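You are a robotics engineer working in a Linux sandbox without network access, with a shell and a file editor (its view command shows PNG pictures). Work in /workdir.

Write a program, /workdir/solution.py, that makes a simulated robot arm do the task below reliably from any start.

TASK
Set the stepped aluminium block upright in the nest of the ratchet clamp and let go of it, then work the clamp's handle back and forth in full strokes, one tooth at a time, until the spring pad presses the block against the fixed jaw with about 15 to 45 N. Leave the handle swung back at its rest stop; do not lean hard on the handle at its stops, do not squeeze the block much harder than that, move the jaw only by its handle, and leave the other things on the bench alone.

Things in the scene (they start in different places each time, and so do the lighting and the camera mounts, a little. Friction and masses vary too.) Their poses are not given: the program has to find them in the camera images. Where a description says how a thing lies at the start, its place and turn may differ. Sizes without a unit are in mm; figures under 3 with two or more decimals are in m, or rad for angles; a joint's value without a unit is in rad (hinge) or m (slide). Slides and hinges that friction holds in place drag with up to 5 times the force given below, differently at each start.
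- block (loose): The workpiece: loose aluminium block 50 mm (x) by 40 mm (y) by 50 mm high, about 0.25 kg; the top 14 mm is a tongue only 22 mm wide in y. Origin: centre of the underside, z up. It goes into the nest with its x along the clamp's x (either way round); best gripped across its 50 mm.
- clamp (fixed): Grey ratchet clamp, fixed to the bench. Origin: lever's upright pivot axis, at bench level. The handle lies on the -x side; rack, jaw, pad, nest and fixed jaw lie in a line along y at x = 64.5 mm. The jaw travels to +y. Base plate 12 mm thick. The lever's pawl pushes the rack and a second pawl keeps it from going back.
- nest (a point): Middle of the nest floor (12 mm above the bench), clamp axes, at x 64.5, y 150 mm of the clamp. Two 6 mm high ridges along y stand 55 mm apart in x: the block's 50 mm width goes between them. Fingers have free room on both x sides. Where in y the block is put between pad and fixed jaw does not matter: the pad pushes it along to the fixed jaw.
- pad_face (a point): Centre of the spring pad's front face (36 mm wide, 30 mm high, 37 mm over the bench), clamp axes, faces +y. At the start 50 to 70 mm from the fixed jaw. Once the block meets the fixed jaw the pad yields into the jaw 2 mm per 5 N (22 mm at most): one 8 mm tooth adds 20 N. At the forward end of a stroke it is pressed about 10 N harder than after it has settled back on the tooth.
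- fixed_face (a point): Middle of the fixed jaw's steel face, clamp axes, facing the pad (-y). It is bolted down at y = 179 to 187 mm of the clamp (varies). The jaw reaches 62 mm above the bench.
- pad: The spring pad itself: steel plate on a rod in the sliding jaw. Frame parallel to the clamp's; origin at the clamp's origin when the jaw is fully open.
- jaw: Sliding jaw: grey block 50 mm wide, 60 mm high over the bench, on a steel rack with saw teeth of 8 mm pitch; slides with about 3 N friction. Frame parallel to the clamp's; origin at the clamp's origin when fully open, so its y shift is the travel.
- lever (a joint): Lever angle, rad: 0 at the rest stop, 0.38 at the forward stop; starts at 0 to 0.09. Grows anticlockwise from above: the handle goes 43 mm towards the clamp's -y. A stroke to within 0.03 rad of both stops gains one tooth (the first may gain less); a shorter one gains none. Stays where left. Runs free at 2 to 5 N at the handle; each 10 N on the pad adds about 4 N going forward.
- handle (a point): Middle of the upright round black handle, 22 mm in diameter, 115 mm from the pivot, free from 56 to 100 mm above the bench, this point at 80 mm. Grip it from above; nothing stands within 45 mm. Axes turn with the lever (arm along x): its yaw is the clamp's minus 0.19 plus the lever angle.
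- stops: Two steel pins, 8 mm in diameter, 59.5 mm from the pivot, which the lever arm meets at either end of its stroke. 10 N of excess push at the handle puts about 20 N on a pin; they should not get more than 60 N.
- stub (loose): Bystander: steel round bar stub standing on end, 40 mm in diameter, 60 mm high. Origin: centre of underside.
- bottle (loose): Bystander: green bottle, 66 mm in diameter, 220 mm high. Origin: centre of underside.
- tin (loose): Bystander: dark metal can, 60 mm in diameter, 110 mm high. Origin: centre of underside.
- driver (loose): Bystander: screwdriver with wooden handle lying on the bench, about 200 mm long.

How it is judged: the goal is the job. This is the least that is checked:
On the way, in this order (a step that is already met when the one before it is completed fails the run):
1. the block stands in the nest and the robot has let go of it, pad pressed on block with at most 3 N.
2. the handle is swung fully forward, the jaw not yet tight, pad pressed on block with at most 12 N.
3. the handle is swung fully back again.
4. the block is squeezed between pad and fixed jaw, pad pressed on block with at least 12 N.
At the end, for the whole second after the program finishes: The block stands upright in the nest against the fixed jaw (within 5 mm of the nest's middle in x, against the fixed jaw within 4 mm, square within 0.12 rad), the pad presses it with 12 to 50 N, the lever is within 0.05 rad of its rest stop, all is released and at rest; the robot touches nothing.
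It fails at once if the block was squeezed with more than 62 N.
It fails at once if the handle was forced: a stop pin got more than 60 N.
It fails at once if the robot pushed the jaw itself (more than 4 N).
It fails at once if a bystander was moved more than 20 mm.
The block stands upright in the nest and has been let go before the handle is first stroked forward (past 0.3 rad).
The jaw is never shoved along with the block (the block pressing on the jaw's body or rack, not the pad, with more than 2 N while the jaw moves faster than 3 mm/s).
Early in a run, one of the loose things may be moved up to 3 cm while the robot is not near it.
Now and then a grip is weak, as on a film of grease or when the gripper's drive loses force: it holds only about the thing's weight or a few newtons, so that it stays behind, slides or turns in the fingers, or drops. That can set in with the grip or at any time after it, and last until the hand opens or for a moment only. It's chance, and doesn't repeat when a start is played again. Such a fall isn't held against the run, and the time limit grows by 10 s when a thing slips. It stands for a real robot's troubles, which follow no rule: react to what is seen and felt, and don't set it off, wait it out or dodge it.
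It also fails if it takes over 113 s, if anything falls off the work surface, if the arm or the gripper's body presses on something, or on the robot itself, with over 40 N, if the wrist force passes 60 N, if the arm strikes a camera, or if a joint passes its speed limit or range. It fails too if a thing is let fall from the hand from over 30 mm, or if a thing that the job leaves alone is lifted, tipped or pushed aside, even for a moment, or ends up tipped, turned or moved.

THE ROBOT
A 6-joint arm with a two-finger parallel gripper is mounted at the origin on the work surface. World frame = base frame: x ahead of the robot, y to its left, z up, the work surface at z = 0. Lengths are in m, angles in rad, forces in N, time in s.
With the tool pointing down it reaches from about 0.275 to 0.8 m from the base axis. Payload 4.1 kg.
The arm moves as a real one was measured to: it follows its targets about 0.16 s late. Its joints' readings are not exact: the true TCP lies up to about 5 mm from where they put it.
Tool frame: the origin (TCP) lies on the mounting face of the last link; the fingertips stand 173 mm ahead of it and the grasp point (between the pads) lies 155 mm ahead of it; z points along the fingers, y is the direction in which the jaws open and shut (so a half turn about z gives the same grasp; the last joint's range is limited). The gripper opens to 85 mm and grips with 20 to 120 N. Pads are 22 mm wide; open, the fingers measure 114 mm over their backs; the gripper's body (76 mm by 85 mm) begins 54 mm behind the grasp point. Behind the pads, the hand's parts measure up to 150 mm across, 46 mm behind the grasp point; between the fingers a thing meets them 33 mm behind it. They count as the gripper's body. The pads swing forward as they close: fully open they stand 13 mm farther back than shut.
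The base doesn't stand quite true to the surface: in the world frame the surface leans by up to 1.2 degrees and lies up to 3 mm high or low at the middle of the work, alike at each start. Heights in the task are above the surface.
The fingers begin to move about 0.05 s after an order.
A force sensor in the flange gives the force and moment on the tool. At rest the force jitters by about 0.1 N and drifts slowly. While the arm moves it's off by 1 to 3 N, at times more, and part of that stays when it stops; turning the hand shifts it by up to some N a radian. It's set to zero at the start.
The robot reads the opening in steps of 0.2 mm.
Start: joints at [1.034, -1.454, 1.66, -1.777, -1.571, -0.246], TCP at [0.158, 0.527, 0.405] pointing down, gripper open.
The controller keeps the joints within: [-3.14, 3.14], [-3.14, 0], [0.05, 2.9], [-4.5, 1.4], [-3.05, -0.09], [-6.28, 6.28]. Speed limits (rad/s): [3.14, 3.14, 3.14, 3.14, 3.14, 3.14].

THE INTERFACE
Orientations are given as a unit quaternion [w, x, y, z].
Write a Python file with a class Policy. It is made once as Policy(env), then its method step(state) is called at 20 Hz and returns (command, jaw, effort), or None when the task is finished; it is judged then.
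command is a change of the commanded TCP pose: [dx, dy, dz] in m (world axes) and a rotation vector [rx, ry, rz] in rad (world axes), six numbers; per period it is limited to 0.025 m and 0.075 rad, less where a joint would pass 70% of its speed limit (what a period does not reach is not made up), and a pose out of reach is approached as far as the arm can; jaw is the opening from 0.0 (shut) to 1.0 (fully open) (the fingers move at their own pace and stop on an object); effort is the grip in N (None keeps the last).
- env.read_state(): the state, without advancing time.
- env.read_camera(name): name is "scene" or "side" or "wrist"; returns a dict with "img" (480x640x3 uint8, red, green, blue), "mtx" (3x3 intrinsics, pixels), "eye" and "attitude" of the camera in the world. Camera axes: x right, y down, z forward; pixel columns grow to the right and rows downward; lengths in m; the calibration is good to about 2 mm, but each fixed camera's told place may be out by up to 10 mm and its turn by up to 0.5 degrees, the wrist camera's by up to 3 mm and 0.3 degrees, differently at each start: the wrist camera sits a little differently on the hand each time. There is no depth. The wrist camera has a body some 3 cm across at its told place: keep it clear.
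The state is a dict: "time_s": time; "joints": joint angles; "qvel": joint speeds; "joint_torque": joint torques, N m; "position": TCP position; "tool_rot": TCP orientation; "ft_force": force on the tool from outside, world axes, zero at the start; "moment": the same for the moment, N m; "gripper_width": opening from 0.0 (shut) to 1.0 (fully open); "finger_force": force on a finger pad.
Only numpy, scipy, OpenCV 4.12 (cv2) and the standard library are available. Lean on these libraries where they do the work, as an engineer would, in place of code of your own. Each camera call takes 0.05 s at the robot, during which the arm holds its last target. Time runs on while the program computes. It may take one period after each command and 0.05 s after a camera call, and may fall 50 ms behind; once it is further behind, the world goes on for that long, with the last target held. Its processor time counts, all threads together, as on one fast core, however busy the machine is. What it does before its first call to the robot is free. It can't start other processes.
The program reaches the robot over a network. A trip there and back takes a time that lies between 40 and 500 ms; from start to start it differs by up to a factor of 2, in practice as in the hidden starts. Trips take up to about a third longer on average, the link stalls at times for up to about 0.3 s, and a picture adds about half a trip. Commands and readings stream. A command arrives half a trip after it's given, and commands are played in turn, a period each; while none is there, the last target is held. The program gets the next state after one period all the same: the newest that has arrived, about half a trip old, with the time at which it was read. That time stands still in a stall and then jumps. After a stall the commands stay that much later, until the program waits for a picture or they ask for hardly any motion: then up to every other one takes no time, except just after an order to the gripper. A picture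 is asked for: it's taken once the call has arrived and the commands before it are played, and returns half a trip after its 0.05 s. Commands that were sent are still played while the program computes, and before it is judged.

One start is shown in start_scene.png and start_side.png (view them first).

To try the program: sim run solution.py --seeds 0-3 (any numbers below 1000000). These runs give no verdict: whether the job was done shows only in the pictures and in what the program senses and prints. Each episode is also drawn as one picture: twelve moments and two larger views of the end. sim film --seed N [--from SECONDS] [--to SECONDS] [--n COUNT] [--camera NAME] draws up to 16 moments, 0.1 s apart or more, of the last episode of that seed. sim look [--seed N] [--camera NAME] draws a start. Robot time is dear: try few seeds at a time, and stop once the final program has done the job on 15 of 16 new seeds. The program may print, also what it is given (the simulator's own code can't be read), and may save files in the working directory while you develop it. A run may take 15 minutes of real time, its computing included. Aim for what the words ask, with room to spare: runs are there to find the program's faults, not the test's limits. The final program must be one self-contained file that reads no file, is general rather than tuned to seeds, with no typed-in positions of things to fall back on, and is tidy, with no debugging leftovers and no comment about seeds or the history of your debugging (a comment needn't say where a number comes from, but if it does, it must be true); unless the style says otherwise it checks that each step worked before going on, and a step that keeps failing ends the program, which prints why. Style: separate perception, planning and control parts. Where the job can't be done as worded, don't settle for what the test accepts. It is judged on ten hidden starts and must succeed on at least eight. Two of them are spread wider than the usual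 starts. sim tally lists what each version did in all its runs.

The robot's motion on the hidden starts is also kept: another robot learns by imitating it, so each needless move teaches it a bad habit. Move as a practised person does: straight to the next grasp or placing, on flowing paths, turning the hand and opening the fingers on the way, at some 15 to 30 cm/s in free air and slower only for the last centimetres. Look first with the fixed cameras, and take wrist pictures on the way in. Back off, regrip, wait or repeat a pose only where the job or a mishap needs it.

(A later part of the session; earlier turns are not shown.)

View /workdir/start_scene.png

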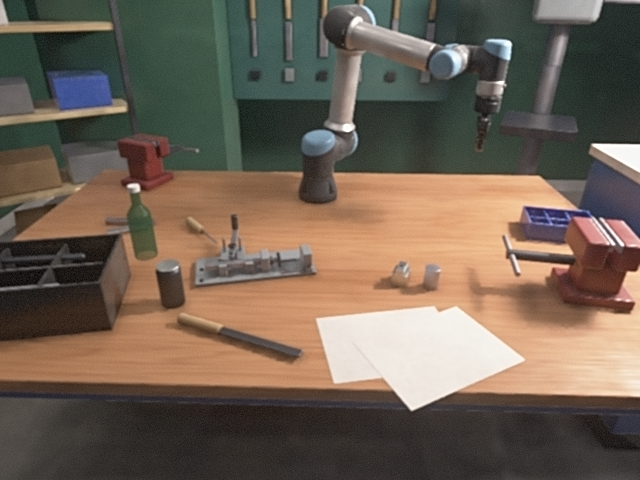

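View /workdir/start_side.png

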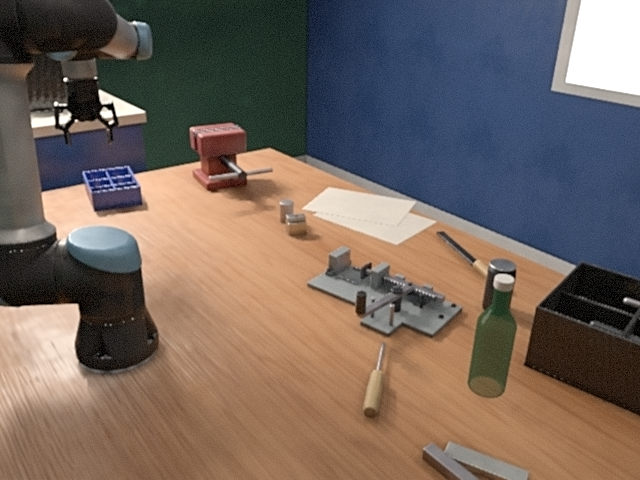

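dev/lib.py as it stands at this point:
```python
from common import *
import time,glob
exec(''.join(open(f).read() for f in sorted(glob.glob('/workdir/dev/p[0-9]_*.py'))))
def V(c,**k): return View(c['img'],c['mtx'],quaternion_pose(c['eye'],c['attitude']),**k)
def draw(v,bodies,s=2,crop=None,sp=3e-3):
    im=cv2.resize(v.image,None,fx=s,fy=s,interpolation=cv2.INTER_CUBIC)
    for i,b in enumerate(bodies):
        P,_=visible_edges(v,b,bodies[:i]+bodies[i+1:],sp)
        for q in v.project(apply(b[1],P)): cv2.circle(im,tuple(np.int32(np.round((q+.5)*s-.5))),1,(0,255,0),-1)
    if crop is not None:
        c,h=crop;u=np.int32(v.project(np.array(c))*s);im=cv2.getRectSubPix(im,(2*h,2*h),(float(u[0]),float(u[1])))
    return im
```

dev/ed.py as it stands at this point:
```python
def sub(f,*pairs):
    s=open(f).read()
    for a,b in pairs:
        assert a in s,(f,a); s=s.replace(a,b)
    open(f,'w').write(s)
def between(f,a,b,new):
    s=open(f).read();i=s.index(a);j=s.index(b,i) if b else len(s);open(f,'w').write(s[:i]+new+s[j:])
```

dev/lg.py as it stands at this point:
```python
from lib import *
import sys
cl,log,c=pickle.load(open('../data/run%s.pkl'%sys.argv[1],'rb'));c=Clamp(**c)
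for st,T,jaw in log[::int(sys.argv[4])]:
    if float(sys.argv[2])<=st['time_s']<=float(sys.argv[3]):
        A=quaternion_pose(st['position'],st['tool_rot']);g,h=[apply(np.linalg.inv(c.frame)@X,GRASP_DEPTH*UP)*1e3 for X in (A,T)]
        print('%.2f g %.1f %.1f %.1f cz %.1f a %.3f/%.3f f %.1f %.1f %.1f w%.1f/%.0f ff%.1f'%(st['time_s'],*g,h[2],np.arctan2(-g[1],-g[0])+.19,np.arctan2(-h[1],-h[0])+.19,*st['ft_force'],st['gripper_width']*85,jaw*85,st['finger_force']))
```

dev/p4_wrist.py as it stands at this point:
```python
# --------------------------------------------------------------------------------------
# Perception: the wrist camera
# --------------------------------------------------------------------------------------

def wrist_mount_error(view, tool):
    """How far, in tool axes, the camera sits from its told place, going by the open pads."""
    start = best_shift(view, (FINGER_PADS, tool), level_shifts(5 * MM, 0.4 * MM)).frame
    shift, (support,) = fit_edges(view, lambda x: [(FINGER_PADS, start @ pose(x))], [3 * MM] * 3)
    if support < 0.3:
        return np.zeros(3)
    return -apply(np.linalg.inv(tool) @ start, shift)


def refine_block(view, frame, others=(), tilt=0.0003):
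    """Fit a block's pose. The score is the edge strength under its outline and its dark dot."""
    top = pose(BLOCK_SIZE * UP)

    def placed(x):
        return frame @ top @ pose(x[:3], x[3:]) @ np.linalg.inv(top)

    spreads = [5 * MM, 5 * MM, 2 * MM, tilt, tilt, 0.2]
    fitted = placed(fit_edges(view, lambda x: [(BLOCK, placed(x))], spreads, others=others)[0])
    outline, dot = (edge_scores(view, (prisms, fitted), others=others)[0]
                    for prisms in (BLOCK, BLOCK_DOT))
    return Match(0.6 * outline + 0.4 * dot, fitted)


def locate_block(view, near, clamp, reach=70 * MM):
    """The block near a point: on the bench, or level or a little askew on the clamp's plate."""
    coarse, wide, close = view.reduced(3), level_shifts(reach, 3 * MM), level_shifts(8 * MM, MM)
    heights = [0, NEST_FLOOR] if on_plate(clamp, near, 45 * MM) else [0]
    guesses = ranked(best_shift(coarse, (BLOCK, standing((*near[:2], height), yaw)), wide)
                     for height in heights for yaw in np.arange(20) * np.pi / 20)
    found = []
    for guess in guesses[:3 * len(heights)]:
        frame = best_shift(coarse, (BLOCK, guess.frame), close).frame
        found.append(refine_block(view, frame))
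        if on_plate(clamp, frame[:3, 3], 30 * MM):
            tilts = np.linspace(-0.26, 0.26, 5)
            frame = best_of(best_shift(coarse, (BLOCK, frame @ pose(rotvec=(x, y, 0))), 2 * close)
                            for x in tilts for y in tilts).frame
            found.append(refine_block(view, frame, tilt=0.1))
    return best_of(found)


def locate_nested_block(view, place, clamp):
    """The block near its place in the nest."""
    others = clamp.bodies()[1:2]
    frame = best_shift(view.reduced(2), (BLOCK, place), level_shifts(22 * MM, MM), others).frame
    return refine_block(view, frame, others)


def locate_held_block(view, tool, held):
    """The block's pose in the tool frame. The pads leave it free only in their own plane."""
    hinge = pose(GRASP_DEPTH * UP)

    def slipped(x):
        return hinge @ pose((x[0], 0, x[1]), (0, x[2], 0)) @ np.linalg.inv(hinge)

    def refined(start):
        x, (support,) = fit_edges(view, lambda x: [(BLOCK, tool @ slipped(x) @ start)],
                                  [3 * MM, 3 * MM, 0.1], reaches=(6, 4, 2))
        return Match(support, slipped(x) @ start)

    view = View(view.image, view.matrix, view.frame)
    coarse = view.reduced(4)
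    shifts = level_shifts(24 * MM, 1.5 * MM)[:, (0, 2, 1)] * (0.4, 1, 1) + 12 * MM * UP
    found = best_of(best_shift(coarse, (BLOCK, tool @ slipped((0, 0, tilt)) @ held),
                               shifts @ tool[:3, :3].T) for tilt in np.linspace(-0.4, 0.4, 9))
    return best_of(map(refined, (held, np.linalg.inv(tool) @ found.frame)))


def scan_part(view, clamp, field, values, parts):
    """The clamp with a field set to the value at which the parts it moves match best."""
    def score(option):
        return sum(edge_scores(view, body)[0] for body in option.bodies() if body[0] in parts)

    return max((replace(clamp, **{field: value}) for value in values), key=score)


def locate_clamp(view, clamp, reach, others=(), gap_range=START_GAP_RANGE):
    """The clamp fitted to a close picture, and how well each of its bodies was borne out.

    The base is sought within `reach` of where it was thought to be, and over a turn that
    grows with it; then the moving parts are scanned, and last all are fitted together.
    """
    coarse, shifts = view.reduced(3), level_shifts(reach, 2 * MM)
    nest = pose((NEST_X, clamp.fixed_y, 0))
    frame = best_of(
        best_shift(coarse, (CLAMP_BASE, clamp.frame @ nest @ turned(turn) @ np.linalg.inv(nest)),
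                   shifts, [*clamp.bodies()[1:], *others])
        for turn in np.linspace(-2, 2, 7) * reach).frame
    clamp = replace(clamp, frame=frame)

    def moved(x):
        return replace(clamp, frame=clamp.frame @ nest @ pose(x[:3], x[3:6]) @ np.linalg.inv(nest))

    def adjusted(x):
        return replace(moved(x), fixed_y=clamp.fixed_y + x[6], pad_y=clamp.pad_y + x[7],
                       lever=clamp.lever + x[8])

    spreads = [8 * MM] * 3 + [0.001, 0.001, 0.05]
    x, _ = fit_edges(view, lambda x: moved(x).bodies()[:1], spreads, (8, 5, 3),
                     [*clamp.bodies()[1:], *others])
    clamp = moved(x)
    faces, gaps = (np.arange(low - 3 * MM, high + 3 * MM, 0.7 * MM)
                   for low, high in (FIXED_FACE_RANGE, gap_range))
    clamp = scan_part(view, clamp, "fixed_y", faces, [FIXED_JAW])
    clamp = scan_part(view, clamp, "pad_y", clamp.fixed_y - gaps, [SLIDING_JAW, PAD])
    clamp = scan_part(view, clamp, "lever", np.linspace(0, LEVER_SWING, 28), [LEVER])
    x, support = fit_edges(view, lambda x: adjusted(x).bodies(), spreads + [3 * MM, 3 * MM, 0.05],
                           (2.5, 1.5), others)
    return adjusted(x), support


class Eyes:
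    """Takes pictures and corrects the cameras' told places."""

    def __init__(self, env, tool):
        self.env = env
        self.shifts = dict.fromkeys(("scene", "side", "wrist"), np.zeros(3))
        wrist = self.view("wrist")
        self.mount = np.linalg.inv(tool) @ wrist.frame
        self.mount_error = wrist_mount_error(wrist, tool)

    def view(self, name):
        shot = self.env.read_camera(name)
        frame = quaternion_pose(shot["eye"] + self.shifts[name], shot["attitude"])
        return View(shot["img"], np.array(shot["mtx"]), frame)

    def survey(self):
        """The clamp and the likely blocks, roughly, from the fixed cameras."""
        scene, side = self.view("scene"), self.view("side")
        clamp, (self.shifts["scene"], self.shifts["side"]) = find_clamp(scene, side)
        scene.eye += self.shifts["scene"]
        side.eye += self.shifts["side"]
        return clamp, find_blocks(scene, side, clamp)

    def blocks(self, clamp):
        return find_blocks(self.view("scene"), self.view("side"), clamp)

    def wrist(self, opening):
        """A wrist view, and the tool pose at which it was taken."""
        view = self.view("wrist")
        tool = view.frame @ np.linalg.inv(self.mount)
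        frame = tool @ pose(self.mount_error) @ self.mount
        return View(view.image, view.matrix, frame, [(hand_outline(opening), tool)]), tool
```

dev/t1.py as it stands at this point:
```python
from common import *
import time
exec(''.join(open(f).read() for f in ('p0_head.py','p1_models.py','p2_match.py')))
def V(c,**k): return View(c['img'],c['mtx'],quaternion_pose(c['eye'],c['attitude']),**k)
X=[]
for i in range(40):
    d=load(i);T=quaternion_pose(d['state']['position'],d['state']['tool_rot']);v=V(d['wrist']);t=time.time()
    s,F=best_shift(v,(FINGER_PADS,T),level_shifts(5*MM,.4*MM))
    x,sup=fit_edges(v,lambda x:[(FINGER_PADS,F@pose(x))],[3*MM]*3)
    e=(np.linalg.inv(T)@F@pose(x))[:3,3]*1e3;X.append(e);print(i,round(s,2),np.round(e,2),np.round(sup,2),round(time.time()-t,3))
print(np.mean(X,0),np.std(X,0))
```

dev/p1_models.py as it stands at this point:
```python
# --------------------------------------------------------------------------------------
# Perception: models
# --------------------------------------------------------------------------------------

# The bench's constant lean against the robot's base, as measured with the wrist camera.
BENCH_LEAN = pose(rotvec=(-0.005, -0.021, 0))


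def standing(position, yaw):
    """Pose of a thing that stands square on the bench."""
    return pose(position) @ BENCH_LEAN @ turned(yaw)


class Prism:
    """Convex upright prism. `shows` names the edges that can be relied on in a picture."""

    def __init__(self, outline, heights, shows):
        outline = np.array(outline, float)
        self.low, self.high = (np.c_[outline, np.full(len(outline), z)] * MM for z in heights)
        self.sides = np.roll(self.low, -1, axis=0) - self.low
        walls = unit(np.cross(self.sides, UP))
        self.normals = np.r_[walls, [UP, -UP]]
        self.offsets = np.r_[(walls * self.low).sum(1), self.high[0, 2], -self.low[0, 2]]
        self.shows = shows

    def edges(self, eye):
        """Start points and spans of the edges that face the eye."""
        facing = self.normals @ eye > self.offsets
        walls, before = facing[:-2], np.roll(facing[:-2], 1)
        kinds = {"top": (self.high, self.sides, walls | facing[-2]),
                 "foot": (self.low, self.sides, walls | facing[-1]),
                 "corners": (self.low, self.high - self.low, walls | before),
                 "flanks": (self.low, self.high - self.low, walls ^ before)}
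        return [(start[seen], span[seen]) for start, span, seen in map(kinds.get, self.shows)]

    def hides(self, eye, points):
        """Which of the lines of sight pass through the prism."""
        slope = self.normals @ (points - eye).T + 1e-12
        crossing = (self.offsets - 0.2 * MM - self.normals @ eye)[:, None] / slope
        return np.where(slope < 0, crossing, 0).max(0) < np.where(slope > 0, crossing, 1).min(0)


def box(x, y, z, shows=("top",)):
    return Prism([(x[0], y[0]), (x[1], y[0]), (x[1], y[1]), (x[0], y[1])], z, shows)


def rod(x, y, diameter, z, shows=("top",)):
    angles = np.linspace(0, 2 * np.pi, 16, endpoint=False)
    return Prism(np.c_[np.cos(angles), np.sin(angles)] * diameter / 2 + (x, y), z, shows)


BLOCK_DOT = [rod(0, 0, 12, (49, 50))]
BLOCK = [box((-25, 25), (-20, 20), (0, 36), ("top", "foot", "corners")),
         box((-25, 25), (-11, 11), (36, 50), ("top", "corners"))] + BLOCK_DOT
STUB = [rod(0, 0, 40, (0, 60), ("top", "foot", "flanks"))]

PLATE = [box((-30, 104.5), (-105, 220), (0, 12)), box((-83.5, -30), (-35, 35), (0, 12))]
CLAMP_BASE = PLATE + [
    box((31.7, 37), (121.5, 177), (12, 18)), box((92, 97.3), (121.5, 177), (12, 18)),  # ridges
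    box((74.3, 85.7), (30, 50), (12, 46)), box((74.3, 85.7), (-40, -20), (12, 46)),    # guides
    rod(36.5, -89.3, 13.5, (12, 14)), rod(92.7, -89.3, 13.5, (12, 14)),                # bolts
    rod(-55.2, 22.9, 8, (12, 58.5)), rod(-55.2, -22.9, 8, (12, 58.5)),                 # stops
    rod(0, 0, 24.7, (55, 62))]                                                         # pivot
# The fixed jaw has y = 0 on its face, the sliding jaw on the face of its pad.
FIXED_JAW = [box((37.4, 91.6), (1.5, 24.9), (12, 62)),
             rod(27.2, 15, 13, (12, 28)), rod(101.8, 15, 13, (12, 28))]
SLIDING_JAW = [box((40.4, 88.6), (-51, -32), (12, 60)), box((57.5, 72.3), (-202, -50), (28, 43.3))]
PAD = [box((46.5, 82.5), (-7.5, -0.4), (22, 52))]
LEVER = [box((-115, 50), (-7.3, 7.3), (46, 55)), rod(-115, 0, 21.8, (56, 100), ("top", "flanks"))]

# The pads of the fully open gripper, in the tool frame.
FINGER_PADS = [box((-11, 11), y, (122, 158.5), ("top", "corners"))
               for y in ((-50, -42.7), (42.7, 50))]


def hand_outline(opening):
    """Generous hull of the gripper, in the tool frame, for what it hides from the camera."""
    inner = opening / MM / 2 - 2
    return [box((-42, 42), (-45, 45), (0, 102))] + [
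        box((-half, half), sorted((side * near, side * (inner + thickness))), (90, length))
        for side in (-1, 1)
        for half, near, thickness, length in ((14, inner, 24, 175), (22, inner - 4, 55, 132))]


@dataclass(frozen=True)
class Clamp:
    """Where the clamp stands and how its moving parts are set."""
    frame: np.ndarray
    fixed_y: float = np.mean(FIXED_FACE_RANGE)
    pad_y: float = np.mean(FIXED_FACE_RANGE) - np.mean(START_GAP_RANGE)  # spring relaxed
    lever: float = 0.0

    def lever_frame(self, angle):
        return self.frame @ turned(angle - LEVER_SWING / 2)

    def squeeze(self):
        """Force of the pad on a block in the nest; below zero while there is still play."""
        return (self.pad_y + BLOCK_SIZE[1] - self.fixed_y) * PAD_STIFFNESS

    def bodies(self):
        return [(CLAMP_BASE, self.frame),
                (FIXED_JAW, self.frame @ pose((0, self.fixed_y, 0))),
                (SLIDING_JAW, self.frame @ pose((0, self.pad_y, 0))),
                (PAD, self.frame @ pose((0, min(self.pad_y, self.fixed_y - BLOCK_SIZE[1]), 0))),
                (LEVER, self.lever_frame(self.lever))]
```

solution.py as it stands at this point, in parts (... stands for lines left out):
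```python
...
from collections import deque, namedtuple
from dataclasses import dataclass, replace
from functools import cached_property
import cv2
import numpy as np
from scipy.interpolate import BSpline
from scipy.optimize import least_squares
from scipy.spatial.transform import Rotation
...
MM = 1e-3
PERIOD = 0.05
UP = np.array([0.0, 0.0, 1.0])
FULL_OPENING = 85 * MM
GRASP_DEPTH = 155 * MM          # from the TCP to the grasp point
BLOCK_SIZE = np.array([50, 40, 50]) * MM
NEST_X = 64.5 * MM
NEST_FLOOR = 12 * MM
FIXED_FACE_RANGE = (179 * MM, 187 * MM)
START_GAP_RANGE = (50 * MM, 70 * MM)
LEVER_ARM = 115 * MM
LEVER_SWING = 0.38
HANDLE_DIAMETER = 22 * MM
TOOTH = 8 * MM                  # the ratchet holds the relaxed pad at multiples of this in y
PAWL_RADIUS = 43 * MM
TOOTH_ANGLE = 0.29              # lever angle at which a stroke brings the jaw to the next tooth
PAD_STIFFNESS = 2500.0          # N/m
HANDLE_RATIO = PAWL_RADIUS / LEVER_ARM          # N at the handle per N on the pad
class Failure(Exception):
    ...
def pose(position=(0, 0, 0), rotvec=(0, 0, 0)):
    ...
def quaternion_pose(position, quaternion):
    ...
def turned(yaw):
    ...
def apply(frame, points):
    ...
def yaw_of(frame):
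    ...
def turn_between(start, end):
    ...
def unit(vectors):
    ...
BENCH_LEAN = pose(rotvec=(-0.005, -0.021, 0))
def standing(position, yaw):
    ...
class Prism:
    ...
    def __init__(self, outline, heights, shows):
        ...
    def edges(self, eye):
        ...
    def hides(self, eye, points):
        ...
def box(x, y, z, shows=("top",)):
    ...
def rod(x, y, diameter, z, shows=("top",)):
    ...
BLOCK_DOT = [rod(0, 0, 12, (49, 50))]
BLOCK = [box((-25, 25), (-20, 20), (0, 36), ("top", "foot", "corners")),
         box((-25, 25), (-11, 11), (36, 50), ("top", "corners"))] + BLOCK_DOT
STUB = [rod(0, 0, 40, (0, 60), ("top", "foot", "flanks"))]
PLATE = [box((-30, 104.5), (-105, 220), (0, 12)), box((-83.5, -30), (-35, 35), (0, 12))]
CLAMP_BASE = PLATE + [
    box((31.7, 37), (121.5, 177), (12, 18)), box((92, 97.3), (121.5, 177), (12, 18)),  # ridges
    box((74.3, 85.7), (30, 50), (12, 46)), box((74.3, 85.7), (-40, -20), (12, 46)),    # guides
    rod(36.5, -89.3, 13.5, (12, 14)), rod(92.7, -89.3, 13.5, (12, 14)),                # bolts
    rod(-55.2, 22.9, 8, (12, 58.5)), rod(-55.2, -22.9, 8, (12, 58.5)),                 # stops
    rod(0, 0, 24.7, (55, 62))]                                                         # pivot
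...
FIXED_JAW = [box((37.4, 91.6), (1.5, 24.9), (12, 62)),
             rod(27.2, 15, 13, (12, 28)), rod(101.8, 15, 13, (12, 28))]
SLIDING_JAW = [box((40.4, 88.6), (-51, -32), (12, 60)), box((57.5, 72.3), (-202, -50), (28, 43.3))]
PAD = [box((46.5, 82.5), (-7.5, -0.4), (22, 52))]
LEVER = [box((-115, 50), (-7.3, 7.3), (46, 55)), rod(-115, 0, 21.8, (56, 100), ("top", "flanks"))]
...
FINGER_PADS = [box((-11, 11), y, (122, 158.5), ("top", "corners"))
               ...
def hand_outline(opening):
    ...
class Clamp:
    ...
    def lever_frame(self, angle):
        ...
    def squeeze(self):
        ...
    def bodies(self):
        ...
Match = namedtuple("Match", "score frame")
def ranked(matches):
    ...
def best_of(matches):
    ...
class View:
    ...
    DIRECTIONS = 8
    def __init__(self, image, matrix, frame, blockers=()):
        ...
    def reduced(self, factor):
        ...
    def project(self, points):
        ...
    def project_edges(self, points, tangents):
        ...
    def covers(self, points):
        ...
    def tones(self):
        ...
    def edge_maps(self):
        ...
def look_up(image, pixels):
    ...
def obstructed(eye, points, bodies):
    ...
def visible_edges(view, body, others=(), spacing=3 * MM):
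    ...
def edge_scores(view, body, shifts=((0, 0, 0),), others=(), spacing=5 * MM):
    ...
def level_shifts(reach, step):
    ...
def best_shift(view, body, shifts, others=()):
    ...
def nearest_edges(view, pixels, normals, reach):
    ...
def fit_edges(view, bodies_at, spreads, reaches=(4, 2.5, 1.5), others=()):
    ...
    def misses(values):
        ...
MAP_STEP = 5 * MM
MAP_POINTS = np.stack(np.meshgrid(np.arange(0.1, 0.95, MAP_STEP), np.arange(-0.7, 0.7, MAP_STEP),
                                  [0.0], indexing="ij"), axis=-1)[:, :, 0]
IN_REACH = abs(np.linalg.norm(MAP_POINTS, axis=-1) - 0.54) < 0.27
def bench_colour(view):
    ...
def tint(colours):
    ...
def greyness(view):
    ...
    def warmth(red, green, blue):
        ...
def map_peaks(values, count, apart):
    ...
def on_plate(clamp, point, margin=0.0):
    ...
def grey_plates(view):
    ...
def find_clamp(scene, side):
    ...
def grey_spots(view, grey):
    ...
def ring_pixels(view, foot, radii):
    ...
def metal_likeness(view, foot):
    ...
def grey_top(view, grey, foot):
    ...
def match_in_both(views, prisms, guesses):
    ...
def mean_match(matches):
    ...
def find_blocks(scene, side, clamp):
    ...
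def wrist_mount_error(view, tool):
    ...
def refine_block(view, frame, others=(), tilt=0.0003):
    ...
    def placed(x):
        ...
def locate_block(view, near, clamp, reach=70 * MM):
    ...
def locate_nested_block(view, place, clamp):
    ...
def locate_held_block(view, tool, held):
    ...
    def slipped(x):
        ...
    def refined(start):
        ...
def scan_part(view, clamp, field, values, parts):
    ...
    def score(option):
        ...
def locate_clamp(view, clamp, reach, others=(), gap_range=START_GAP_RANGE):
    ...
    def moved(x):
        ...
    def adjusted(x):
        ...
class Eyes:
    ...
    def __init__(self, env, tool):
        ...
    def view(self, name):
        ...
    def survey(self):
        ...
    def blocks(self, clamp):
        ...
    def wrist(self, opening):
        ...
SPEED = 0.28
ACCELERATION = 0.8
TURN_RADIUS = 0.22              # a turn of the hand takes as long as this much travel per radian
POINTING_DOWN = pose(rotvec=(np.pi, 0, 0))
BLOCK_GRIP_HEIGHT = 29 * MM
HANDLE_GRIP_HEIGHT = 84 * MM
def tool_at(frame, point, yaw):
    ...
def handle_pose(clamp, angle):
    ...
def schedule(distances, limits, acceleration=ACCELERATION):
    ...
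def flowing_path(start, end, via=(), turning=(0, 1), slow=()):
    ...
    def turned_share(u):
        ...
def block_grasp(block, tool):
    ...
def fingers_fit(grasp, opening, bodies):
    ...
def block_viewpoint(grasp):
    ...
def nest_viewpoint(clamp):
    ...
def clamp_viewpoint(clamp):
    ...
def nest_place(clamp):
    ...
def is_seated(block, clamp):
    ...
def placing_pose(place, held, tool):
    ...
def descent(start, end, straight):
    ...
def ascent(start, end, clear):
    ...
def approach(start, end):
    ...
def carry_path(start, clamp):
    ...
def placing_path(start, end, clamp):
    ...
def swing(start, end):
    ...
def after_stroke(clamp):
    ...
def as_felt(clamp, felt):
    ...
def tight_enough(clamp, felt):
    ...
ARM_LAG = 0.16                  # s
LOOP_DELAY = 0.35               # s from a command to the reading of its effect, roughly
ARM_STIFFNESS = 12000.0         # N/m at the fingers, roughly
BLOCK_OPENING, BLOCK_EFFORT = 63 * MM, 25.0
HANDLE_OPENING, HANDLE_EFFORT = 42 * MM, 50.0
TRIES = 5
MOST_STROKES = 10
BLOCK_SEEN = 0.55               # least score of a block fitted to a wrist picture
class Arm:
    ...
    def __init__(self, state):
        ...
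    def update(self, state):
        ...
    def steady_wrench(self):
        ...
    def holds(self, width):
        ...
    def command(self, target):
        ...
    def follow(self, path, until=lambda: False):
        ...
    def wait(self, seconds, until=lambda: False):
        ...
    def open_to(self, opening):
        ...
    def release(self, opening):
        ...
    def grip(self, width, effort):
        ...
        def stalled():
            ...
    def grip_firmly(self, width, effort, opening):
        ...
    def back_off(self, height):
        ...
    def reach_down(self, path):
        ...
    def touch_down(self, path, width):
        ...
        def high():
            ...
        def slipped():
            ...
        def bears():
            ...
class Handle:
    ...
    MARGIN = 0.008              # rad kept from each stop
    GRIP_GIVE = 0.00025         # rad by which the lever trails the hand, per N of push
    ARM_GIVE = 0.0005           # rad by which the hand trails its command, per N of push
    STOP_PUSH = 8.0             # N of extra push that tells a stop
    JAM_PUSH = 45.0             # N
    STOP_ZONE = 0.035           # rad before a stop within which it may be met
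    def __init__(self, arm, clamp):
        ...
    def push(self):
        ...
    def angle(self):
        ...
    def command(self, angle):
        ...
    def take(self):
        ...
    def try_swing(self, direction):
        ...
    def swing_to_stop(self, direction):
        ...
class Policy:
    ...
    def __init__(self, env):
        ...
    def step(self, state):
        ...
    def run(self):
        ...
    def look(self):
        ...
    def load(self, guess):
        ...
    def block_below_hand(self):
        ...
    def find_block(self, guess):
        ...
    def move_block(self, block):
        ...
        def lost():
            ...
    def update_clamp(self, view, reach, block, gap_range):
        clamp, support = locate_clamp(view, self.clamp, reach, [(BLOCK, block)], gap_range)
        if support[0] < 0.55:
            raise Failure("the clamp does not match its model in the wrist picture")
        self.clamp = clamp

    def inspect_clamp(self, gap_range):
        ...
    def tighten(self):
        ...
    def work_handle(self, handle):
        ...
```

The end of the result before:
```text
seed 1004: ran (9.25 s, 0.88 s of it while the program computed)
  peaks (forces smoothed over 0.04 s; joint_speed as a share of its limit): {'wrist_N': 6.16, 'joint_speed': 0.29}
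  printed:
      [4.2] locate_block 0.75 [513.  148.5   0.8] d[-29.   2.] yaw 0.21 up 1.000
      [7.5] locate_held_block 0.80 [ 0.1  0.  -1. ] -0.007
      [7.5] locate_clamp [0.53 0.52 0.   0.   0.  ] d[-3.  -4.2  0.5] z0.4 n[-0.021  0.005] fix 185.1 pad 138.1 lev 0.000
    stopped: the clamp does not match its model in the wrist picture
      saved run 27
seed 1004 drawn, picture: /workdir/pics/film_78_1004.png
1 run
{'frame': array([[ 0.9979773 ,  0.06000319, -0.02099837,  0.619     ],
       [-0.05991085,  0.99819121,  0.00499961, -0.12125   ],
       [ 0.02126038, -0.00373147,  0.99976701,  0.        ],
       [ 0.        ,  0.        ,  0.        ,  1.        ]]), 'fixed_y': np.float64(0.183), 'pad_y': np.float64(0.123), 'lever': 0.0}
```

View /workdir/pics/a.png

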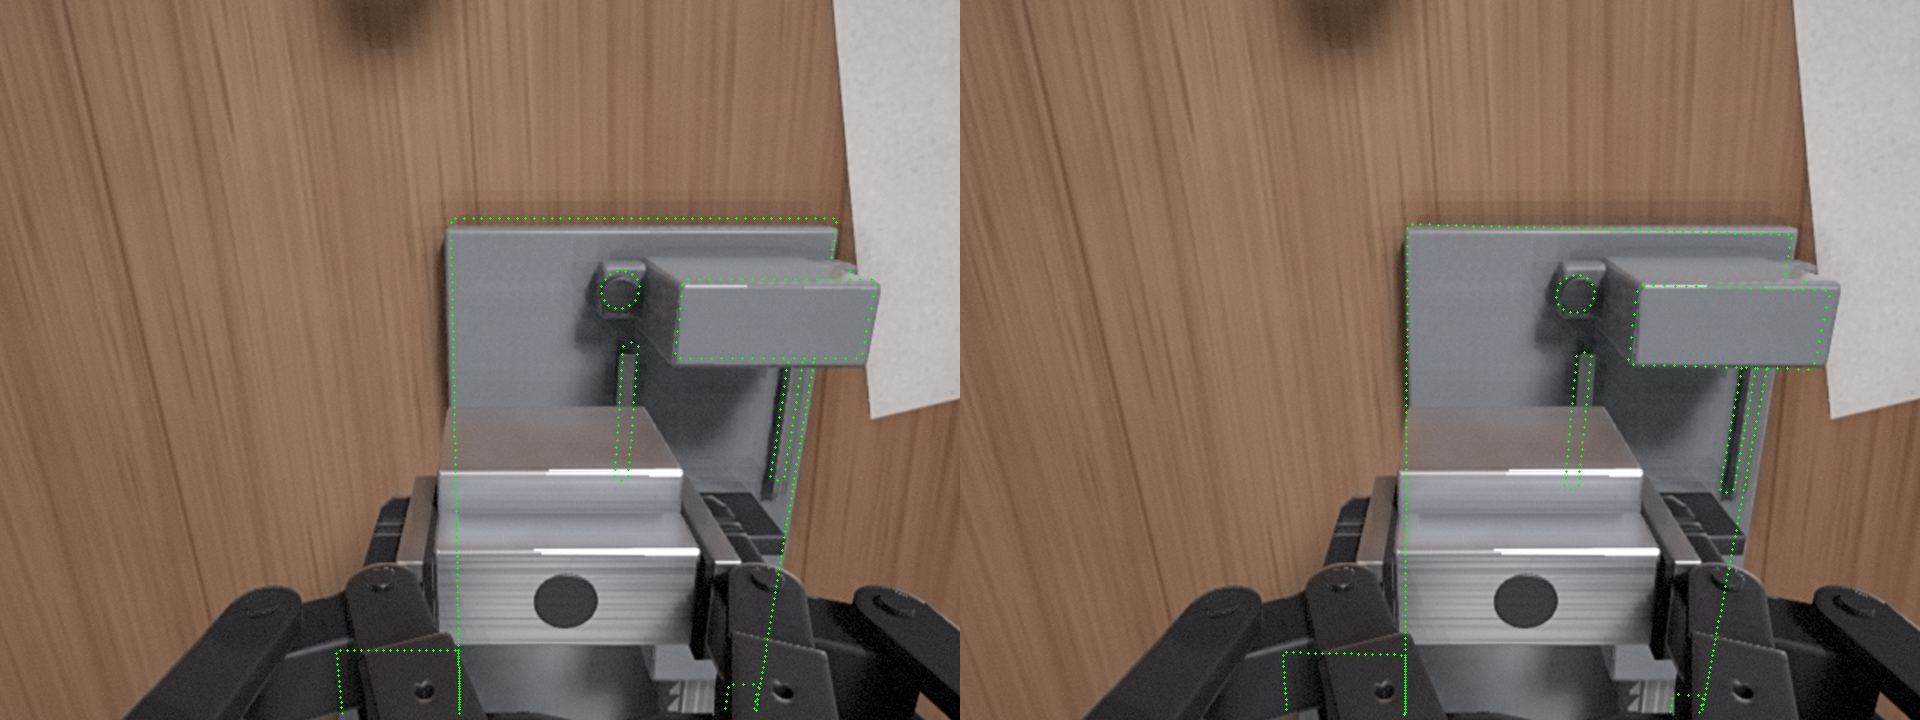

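```bash
cd /workdir/dev; export OMP_NUM_THREADS=1 OPENBLAS_NUM_THREADS=1; cat > t7.py <<'E'
from lib import *
import os
from multiprocessing import Pool
d=load(0);MOUNT=np.linalg.inv(quaternion_pose(d['state']['position'],d['state']['tool_rot']))@V(d['wrist']).frame
def W(v,w):
    tool=v[2]@np.linalg.inv(MOUNT);return View(*v,[(hand_outline(w),tool)]),tool
def one(k):
    rng=np.random.default_rng(k)
    cl,log,_=pickle.load(open('../data/run%s.pkl'%k,'rb'))
    i=[j for j,x in enumerate(cl[:-1]) if x[0]=='locate_held_block' and cl[j+1][0]=='locate_clamp'][-1]
    C=[x for x in cl[i:] if x[0]=='locate_clamp'];ref=Clamp(**C[-1][2][0]);v,tool=W(C[0][1],.05);E=[];t=time.time()
    for n in range(10):
        rough=Clamp(standing(ref.frame[:3,3]*(1,1,0)+[*rng.uniform(-.022,.022,2),0],yaw_of(ref.frame)+rng.uniform(-.04,.04)))
        c,s=locate_clamp(v,rough,.04,[(BLOCK,tool@cl[i][2][1])])
        E.append([*(np.linalg.inv(nest_place(ref))@nest_place(c))[:3,3]*1e3,s[0],s[1]])
    return np.array(E),(time.time()-t)/10
np.set_printoptions(suppress=True,linewidth=150,precision=2)
ks=range(14,len([f for f in os.listdir('../data') if f.startswith('run')]))
for k,(E,t) in zip(ks,Pool(4).map(one,ks)): print(k,'median',np.median(E,0),'spread',np.ptp(E,axis=0)[:3],'minsup',E[:,3:].min(0),'%.2fs'%t)
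E
echo before; python3 t7.py
python3 - <<'E'
from ed import *
between('p1_models.py','CLAMP_BASE =','    box((74.3','''RIDGES = [box(x, (121.5, 177), (12, 18), ("top", "foot")) for x in ((31.7, 37), (92, 97.3))]
CLAMP_BASE = PLATE + RIDGES + [
''')
between('p4_wrist.py','def locate_clamp','class Eyes','''def refine_clamp(view, clamp, others, gap_range):
    """Fit the base, scan the moving parts, then fit all together."""
    def adjusted(x):
        return replace(clamp.nudged(x[:3], x[3:6]), fixed_y=clamp.fixed_y + x[6],
                       pad_y=clamp.pad_y + x[7], lever=clamp.lever + x[8])

    faces, gaps = (np.arange(low - 3 * MM, high + 3 * MM, 0.7 * MM)
                   for low, high in (FIXED_FACE_RANGE, gap_range))
    clamp = scan_part(view, clamp, "fixed_y", faces, [FIXED_JAW])
    clamp = scan_part(view, clamp, "pad_y", clamp.fixed_y - gaps, [SLIDING_JAW, PAD])
    clamp = scan_part(view, clamp, "lever", np.linspace(0, LEVER_SWING, 28), [LEVER])
    x, support = fit_edges(view, lambda x: adjusted(x).bodies(),
                           CLAMP_SPREADS + [3 * MM, 3 * MM, 0.05], (2.5, 1.5), others)
    return adjusted(x), support


def locate_clamp(view, clamp, reach, others=(), gap_range=START_GAP_RANGE):
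    """The clamp fitted to a close picture, and how well each of its bodies was borne out.

    The base is sought within `reach` of where it was thought to be, and over a range of turns
    and heights that grows with it. Its many parallel edges call for several starts.
    """
    coarse, shifts = view.reduced(3), level_shifts(reach, 2 * MM)

    def fitted_base(height):
        options = [clamp.nudged(height * UP, turn * UP) for turn in np.linspace(-2, 2, 7) * reach]
        rough = replace(clamp, frame=best_of(
            best_shift(coarse, option.bodies()[0], shifts, [*option.bodies()[1:], *others])
            for option in options).frame)
        x, (support,) = fit_edges(view, lambda x: rough.nudged(x[:3], x[3:]).bodies()[:1],
                                  CLAMP_SPREADS, (5, 3, 2), [*rough.bodies()[1:], *others])
        return Match(support, rough.nudged(x[:3], x[3:]).frame)

    base = best_of(fitted_base(share * reach) for share in (-0.07, 0, 0.07, 0.14))
    return refine_clamp(view, replace(clamp, frame=base.frame), others, gap_range)


''')
sub('p4_wrist.py',('"""Fit the base, scan the moving parts, then fit all together."""','"""With the base in place, scan the moving parts, then fit everything together."""'),
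("def wrist_mount_error","CLAMP_SPREADS = [8 * MM] * 3 + [0.001, 0.001, 0.05]     # place, lean and yaw\n\n\ndef wrist_mount_error"))
sub('p1_models.py',('''    def squeeze(self):''','''    def nudged(self, shift, rotvec):
        """The clamp shifted along its own axes and turned about its fixed jaw."""
        jaw = np.array([NEST_X, self.fixed_y, 0])
        return replace(self, frame=self.frame @ pose(jaw + shift, rotvec) @ pose(-jaw))

    def squeeze(self):'''))
E
echo after; python3 t7.py
```

```text
before
14 median [ 0.73 -2.9   1.35  0.79  0.61] spread [0.06 1.11 0.21] minsup [0.77 0.49] 0.12s
15 median [0.75 0.09 1.2  0.79 0.73] spread [0.04 0.04 0.07] minsup [0.77 0.7 ] 0.11s
16 median [-0.39  1.39  1.31  0.91  0.56] spread [0.01 0.06 0.05] minsup [0.9  0.55] 0.11s
17 median [0.07 0.66 1.39 0.89 0.71] spread [0.01 0.02 0.03] minsup [0.89 0.68] 0.11s
18 median [-0.33 -0.01  0.55  0.89  0.71] spread [0.02 0.07 0.22] minsup [0.89 0.67] 0.11s
19 median [ 0.7  -0.46  0.21  0.86  0.75] spread [0.01 0.02 0.04] minsup [0.86 0.73] 0.12s
20 median [0.33 0.84 1.62 0.87 0.82] spread [0.01 0.02 0.11] minsup [0.85 0.82] 0.12s
21 median [-1.1   0.05  0.4   0.83  0.67] spread [0.02 0.08 0.09] minsup [0.81 0.64] 0.11s
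22 median [0.53 0.44 1.14 0.93 0.74] spread [0.25 1.23 4.16] minsup [0.66 0.43] 0.11s
23 median [1.14 0.43 1.29 0.83 0.76] spread [0.03 0.02 0.08] minsup [0.82 0.76] 0.11s
24 median [ 0.71 -1.82  0.58  0.92  0.68] spread [0.02 0.02 0.09] minsup [0.91 0.67] 0.11s
25 median [-0.73  1.06  0.59  0.96  0.72] spread [0.01 0.02 0.05] minsup [0.94 0.7 ] 0.11s
26 median [-0.76  1.15  0.62  0.95  0.78] spread [0.01 0.03 0.03] minsup [0.94 0.72] 0.11s
27 median [ 0.47 -0.52 -0.97  0.8   0.55] spread [0.8  2.92 6.48] minsup [0.49 0.53] 0.11s
after
14 median [ 0.65 -2.66  1.38  0.74  0.57] spread [2.57 1.93 4.44] minsup [0.72 0.46] 0.22s
15 median [0.85 0.12 1.27 0.75 0.79] spread [5.05 0.18 0.45] minsup [0.74 0.54] 0.21s
16 median [-0.39  1.43  1.44  0.88  0.57] spread [0.02 0.03 0.06] minsup [0.87 0.56] 0.24s
17 median [0.08 0.65 1.38 0.84 0.71] spread [0.02 0.02 0.06] minsup [0.84 0.69] 0.23s
18 median [-0.34 -0.13  0.17  0.84  0.69] spread [0.01 0.06 0.15] minsup [0.83 0.67] 0.21s
19 median [ 0.69 -0.45  0.24  0.82  0.77] spread [0.03 0.05 0.11] minsup [0.8  0.75] 0.23s
20 median [0.28 0.86 1.74 0.74 0.82] spread [0.04 0.02 0.07] minsup [0.73 0.8 ] 0.24s
21 median [-0.99  0.06  0.42  0.77  0.69] spread [0.05 0.06 0.12] minsup [0.75 0.67] 0.23s
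22 median [0.54 0.49 1.22 0.89 0.74] spread [0.02 0.02 0.06] minsup [0.88 0.72] 0.21s
23 median [1.18 0.45 1.36 0.75 0.79] spread [0.05 1.25 4.33] minsup [0.7  0.57] 0.22s
24 median [ 0.71 -1.86  0.44  0.81  0.67] spread [0.02 0.04 0.11] minsup [0.8  0.64] 0.23s
25 median [-0.78  1.09  0.69  0.93  0.69] spread [0.02 0.02 0.04] minsup [0.91 0.69] 0.23s
26 median [-0.8   1.18  0.77  0.91  0.73] spread [0.02 0.04 0.07] minsup [0.9  0.72] 0.24s
27 median [0.93 2.37 5.4  0.81 0.82] spread [0.03 0.02 0.05] minsup [0.79 0.81] 0.24s
```

```bash
cd /workdir/dev; export OMP_NUM_THREADS=1 OPENBLAS_NUM_THREADS=1; python3 - <<'E'
from ed import *
between('p4_wrist.py','def refine_clamp','class Eyes','''def refine_clamp(view, clamp, others, count, reaches):
    """Fit the clamp by its first `count` bodies; also returns how well each was borne out."""
    def adjusted(x):
        return replace(clamp.nudged(x[:3], x[3:6]), fixed_y=clamp.fixed_y + x[6],
                       pad_y=clamp.pad_y + x[7], lever=clamp.lever + x[8])

    spreads = [8 * MM] * 3 + [0.001, 0.001, 0.05] + [3 * MM, 3 * MM, 0.05]
    x, support = fit_edges(view, lambda x: adjusted(x).bodies()[:count], spreads, reaches,
                           [*clamp.bodies()[count:], *others])
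    return adjusted(x), support


def locate_clamp(view, clamp, reach, others=(), gap_range=START_GAP_RANGE):
    """The clamp fitted to a close picture, and how well each of its bodies was borne out.

    Base and fixed jaw are sought within `reach`, and over a range of turns and heights that
    grows with it. Their many parallel edges call for a fit from each height.
    """
    coarse, shifts = view.reduced(3), level_shifts(reach, 2 * MM)
    faces, gaps = (np.arange(low - 3 * MM, high + 3 * MM, 0.7 * MM)
                   for low, high in (FIXED_FACE_RANGE, gap_range))

    def scores(picture, option, moves=((0, 0, 0),)):
        base, jaw, *rest = option.bodies()
        return (edge_scores(picture, base, moves, [jaw, *rest, *others])
                + 0.7 * edge_scores(picture, jaw, moves, others))

    def shifted(option):
        values = scores(coarse, option, shifts)
        return Match(values.max(), pose(shifts[values.argmax()]) @ option.frame)

    def fitted(height):
        rough = best_of(shifted(clamp.nudged(height * UP, turn * UP))
                        for turn in np.linspace(-2, 2, 7) * reach)
        return refine_clamp(view, replace(clamp, frame=rough.frame), others, 2, (8, 5, 3, 2))[0]

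    heights = np.arange(-0.07 * reach, 0.17 * reach, 4.2 * MM)
    clamp = max(map(fitted, heights), key=lambda option: scores(view, option)[0])
    clamp = scan_part(view, clamp, "fixed_y", faces, [FIXED_JAW])
    clamp = scan_part(view, clamp, "pad_y", clamp.fixed_y - gaps, [SLIDING_JAW, PAD])
    clamp = scan_part(view, clamp, "lever", np.linspace(0, LEVER_SWING, 28), [LEVER])
    return refine_clamp(view, clamp, others, len(clamp.bodies()), (2.5, 1.5))


''')
sub('p4_wrist.py',("CLAMP_SPREADS = [8 * MM] * 3 + [0.001, 0.001, 0.05]     # place, lean and yaw\n\n\n",""))
sub('t7.py',("range(14,","range(0,"),("range(10)","range(20)"),("/10","/20"),
("        E.append([","        if len(C)>1: c2,s2=locate_clamp(W(C[1][1],.063)[0],c,.016,[(BLOCK,nest_place(c))]);h=(np.linalg.inv(handle_pose(ref,0))@handle_pose(c2,0))[:2,3]*1e3;ex=[*h,(c2.fixed_y-ref.fixed_y)*1e3,s2[0]]\n        else: ex=[0]*4\n        E.append(["),("s[0],s[1]])","s[0],s[1],*ex])"),("np.ptp(E,axis=0)[:3]","np.ptp(E,axis=0)[[0,1,2,5,6,7]]"),("E[:,3:].min","E[:,3:5].min"),("precision=2","precision=1"))
E
python3 t7.py
```

```text
0 median [ 1.  -0.6 -0.   0.9  0.7  0.9 -0.5 -1.4  0.9] spread [0.  0.  0.1 0.  0.  0. ] minsup [0.9 0.7] 0.43s
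1 median [-0.  -0.4  0.4  0.9  0.7  0.2 -0.  -0.1  0.9] spread [0.2 1.5 0.4 0.  0.  0.1] minsup [0.8 0.5] 0.43s
2 median [-0.6  1.   0.9  0.9  0.7 -1.   0.9 -0.4  0.9] spread [0.  0.1 0.1 0.  0.  0. ] minsup [0.9 0.6] 0.44s
3 median [ 0.1 -0.8  0.5  0.9  0.8 -0.2  0.3 -0.4  0.9] spread [0. 0. 0. 0. 0. 0.] minsup [0.9 0.7] 0.43s
4 median [ 0.2 -0.7  0.1  0.9  0.6 -0.1  0.5  0.   0.9] spread [0.  0.  0.1 0.  0.  0. ] minsup [0.9 0.5] 0.47s
5 median [ 1.6 -2.5  0.3  0.8  0.7 -0.8 -0.1 -0.6  0.9] spread [0.1 0.1 0.2 0.  0.  0. ] minsup [0.8 0.7] 0.44s
6 median [ 0.1  0.1  0.3  0.7  0.7  0.8 -0.1 -0.3  0.9] spread [0.1 0.3 0.2 0.1 0.  0.1] minsup [0.7 0.6] 0.44s
7 median [ 1.2  0.2  1.2  0.8  0.7 -1.   0.6 -0.7  0.9] spread [0.  0.1 0.1 0.  0.  0. ] minsup [0.8 0.7] 0.42s
8 median [-0.2 -1.2  0.2  0.8  0.7  0.9 -0.5  0.   0.9] spread [0.3 1.6 0.9 0.  0.  0. ] minsup [0.8 0.6] 0.43s
9 median [-0.  -0.4 -0.2  0.8  0.7  0.4 -0.1 -0.4  0.9] spread [0.  0.1 0.1 0.1 0.1 0.1] minsup [0.8 0.7] 0.43s
10 median [-0.4 -0.9 -0.7  0.9  0.7 -0.  -0.3 -0.4  0.9] spread [0.1 1.4 0.4 0.1 0.  0. ] minsup [0.8 0.6] 0.45s
11 median [ 0.9 -1.5  1.1  0.8  0.4 -0.7  1.4 -0.3  0.8] spread [0.1 0.1 0.2 0.  0.1 0.1] minsup [0.8 0.4] 0.43s
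12 median [-0.3  1.3 -0.4  0.9  0.7  1.2  0.   0.   0.9] spread [0.  0.7 0.1 0.1 0.1 1.3] minsup [0.8 0.6] 0.43s
13 median [-0.1 -0.5  0.4  0.8  0.7  0.9 -0.8 -0.5  0.8] spread [0.  0.  0.1 0.  0.1 0.1] minsup [0.8 0.7] 0.47s
14 median [ 0.5 -2.1  1.6  0.7  0.5 -1.5  0.8 -0.8  0.8] spread [2.4 1.5 4.1 0.1 0.1 0.2] minsup [0.7 0.4] 0.44s
15 median [ 0.7  0.1  1.4  0.8  0.8  0.2  0.1 -0.4  0.9] spread [0.9 0.6 0.4 0.1 0.  0. ] minsup [0.4 0.7] 0.45s
16 median [-0.4  1.4  1.4  0.9  0.6 -0.1  0.1 -0.7  0.9] spread [0.  0.1 0.1 0.1 0.  0. ] minsup [0.9 0.5] 0.44s
17 median [ 0.1  0.7  1.4  0.8  0.7 -0.4  0.4 -0.2  0.9] spread [0.  0.  0.1 0.  0.  0. ] minsup [0.8 0.7] 0.44s
18 median [-0.3 -0.1  0.2  0.8  0.7 -0.1  0.   0.   0.9] spread [0.  0.1 0.2 0.  0.  0. ] minsup [0.8 0.7] 0.43s
19 median [ 0.7 -0.4  0.3  0.8  0.8 -0.  -0.1 -0.2  0.9] spread [0.  0.  0.1 0.  0.  0.1] minsup [0.8 0.8] 0.45s
20 median [ 0.3  0.9  1.7  0.8  0.8 -0.   0.3 -0.4  0.9] spread [0.  0.  0.1 0.  0.2 1.3] minsup [0.7 0.8] 0.47s
21 median [-1.   0.1  0.4  0.8  0.7  0.5  0.   0.   0.9] spread [0.  0.  0.1 0.  0.  0.2] minsup [0.7 0.7] 0.45s
22 median [ 0.5  0.5  1.2  0.9  0.7 -0.1 -0.2 -0.5  0.9] spread [0.  0.  0.1 0.  0.  0.1] minsup [0.9 0.7] 0.44s
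23 median [ 1.2  0.5  1.4  0.7  0.8 -0.1  0.2 -0.3  0.9] spread [0.  0.  0.1 0.  0.  0. ] minsup [0.7 0.8] 0.44s
24 median [ 0.7 -1.9  0.4  0.8  0.7 -0.5  0.3 -2.   0.9] spread [0.  0.1 0.1 0.  0.  1.9] minsup [0.8 0.6] 0.46s
25 median [-0.8  1.1  0.7  0.9  0.7  0.4  0.1 -0.2  0.9] spread [0.  0.  0.1 0.  0.  0.1] minsup [0.9 0.7] 0.45s
26 median [-0.8  1.2  0.8  0.9  0.7  0.   0.3 -0.3  0.9] spread [0.  0.  0.  0.4 0.1 0.5] minsup [0.9 0.7] 0.45s
27 median [0.9 2.4 5.4 0.8 0.8 0.  0.  0.  0. ] spread [0.1 0.1 0.1 0.  0.  0. ] minsup [0.8 0.8] 0.28s
```

```bash
cd /workdir/dev; python3 - <<'E'
from ed import *
sub('p6_control.py',('''        clamp, support = locate_clamp(view, self.clamp, reach, [(BLOCK, block)], gap_range)
        if support[0] < 0.55:
''','''        """Fit the clamp to a wrist view; a doubtful fit serves as the start of another."""
        clamp = self.clamp
        for _ in range(3):
            clamp, (support, *_) = locate_clamp(view, clamp, reach, [(BLOCK, block)], gap_range)
            if support > 0.65:
                break
        if support < 0.55:
'''))
E
cat p[0-9]_*.py > ../solution.py; cd ..; awk 'length>100{print FILENAME": "FNR}' solution.py; sim run solution.py --seeds 1004 | grep -v drawn; sim run solution.py --seeds 2000-2007 | tee dev/final_b.txt | grep -v drawn
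```

```text
seed 1004: ran (28.22 s, 1.23 s of it while the program computed)
  peaks (forces smoothed over 0.04 s; joint_speed as a share of its limit): {'wrist_N': 17.58, 'joint_speed': 0.37}
  printed:
    tight after 4 strokes; felt: 34 N on the block
    done; seen: 35 N on the block, lever 0.010 rad from its rest stop
1 run
seed 2000: ran (27.06 s, 0.98 s of it while the program computed)
  peaks (forces smoothed over 0.04 s; joint_speed as a share of its limit): {'wrist_N': 15.54, 'joint_speed': 0.36}
  printed:
    tight after 4 strokes; felt: 28 N on the block
    done; seen: 26 N on the block, lever 0.010 rad from its rest stop
seed 2001: ran (26.64 s, 1.12 s of it while the program computed)
  peaks (forces smoothed over 0.04 s; joint_speed as a share of its limit): {'wrist_N': 13.88, 'joint_speed': 0.36}
  printed:
    tight after 4 strokes; felt: 23 N on the block
    done; seen: 25 N on the block, lever 0.005 rad from its rest stop
seed 2002: ran (25.2 s, 1.27 s of it while the program computed)
  peaks (forces smoothed over 0.04 s; joint_speed as a share of its limit): {'wrist_N': 13.19, 'joint_speed': 0.37}
  printed:
    tight after 3 strokes; felt: 27 N on the block
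    done; seen: 29 N on the block, lever 0.005 rad from its rest stop
seed 2003: ran (26.97 s, 1.25 s of it while the program computed)
  peaks (forces smoothed over 0.04 s; joint_speed as a share of its limit): {'wrist_N': 17.17, 'joint_speed': 0.36}
  printed:
    the block is not held: looking for it again
    tight after 3 strokes; felt: 28 N on the block
    done; seen: 29 N on the block, lever 0.005 rad from its rest stop
seed 2004: ran (26.79 s, 1.1 s of it while the program computed)
  peaks (forces smoothed over 0.04 s; joint_speed as a share of its limit): {'wrist_N': 16.68, 'joint_speed': 0.36}
  printed:
    tight after 4 strokes; felt: 32 N on the block
    done; seen: 31 N on the block, lever 0.005 rad from its rest stop
seed 2005: ran (32.04 s, 1.22 s of it while the program computed)
  peaks (forces smoothed over 0.04 s; joint_speed as a share of its limit): {'wrist_N': 15.25, 'joint_speed': 0.35}
  printed:
    tight after 5 strokes; felt: 21 N on the block
    done; seen: 20 N on the block, lever 0.009 rad from its rest stop
seed 2006: ran (31.67 s, 1.29 s of it while the program computed)
  peaks (forces smoothed over 0.04 s; joint_speed as a share of its limit): {'wrist_N': 17.99, 'joint_speed': 0.37}
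  printed:
    tight after 5 strokes; felt: 30 N on the block
    done; seen: 32 N on the block, lever 0.005 rad from its rest stop
seed 2007: ran (30.51 s, 1.23 s of it while the program computed)
  peaks (forces smoothed over 0.04 s; joint_speed as a share of its limit): {'wrist_N': 19.3, 'joint_speed': 0.36}
  printed:
    tight after 5 strokes; felt: 38 N on the block
    done; seen: 39 N on the block, lever 0.011 rad from its rest stop
8 run
```

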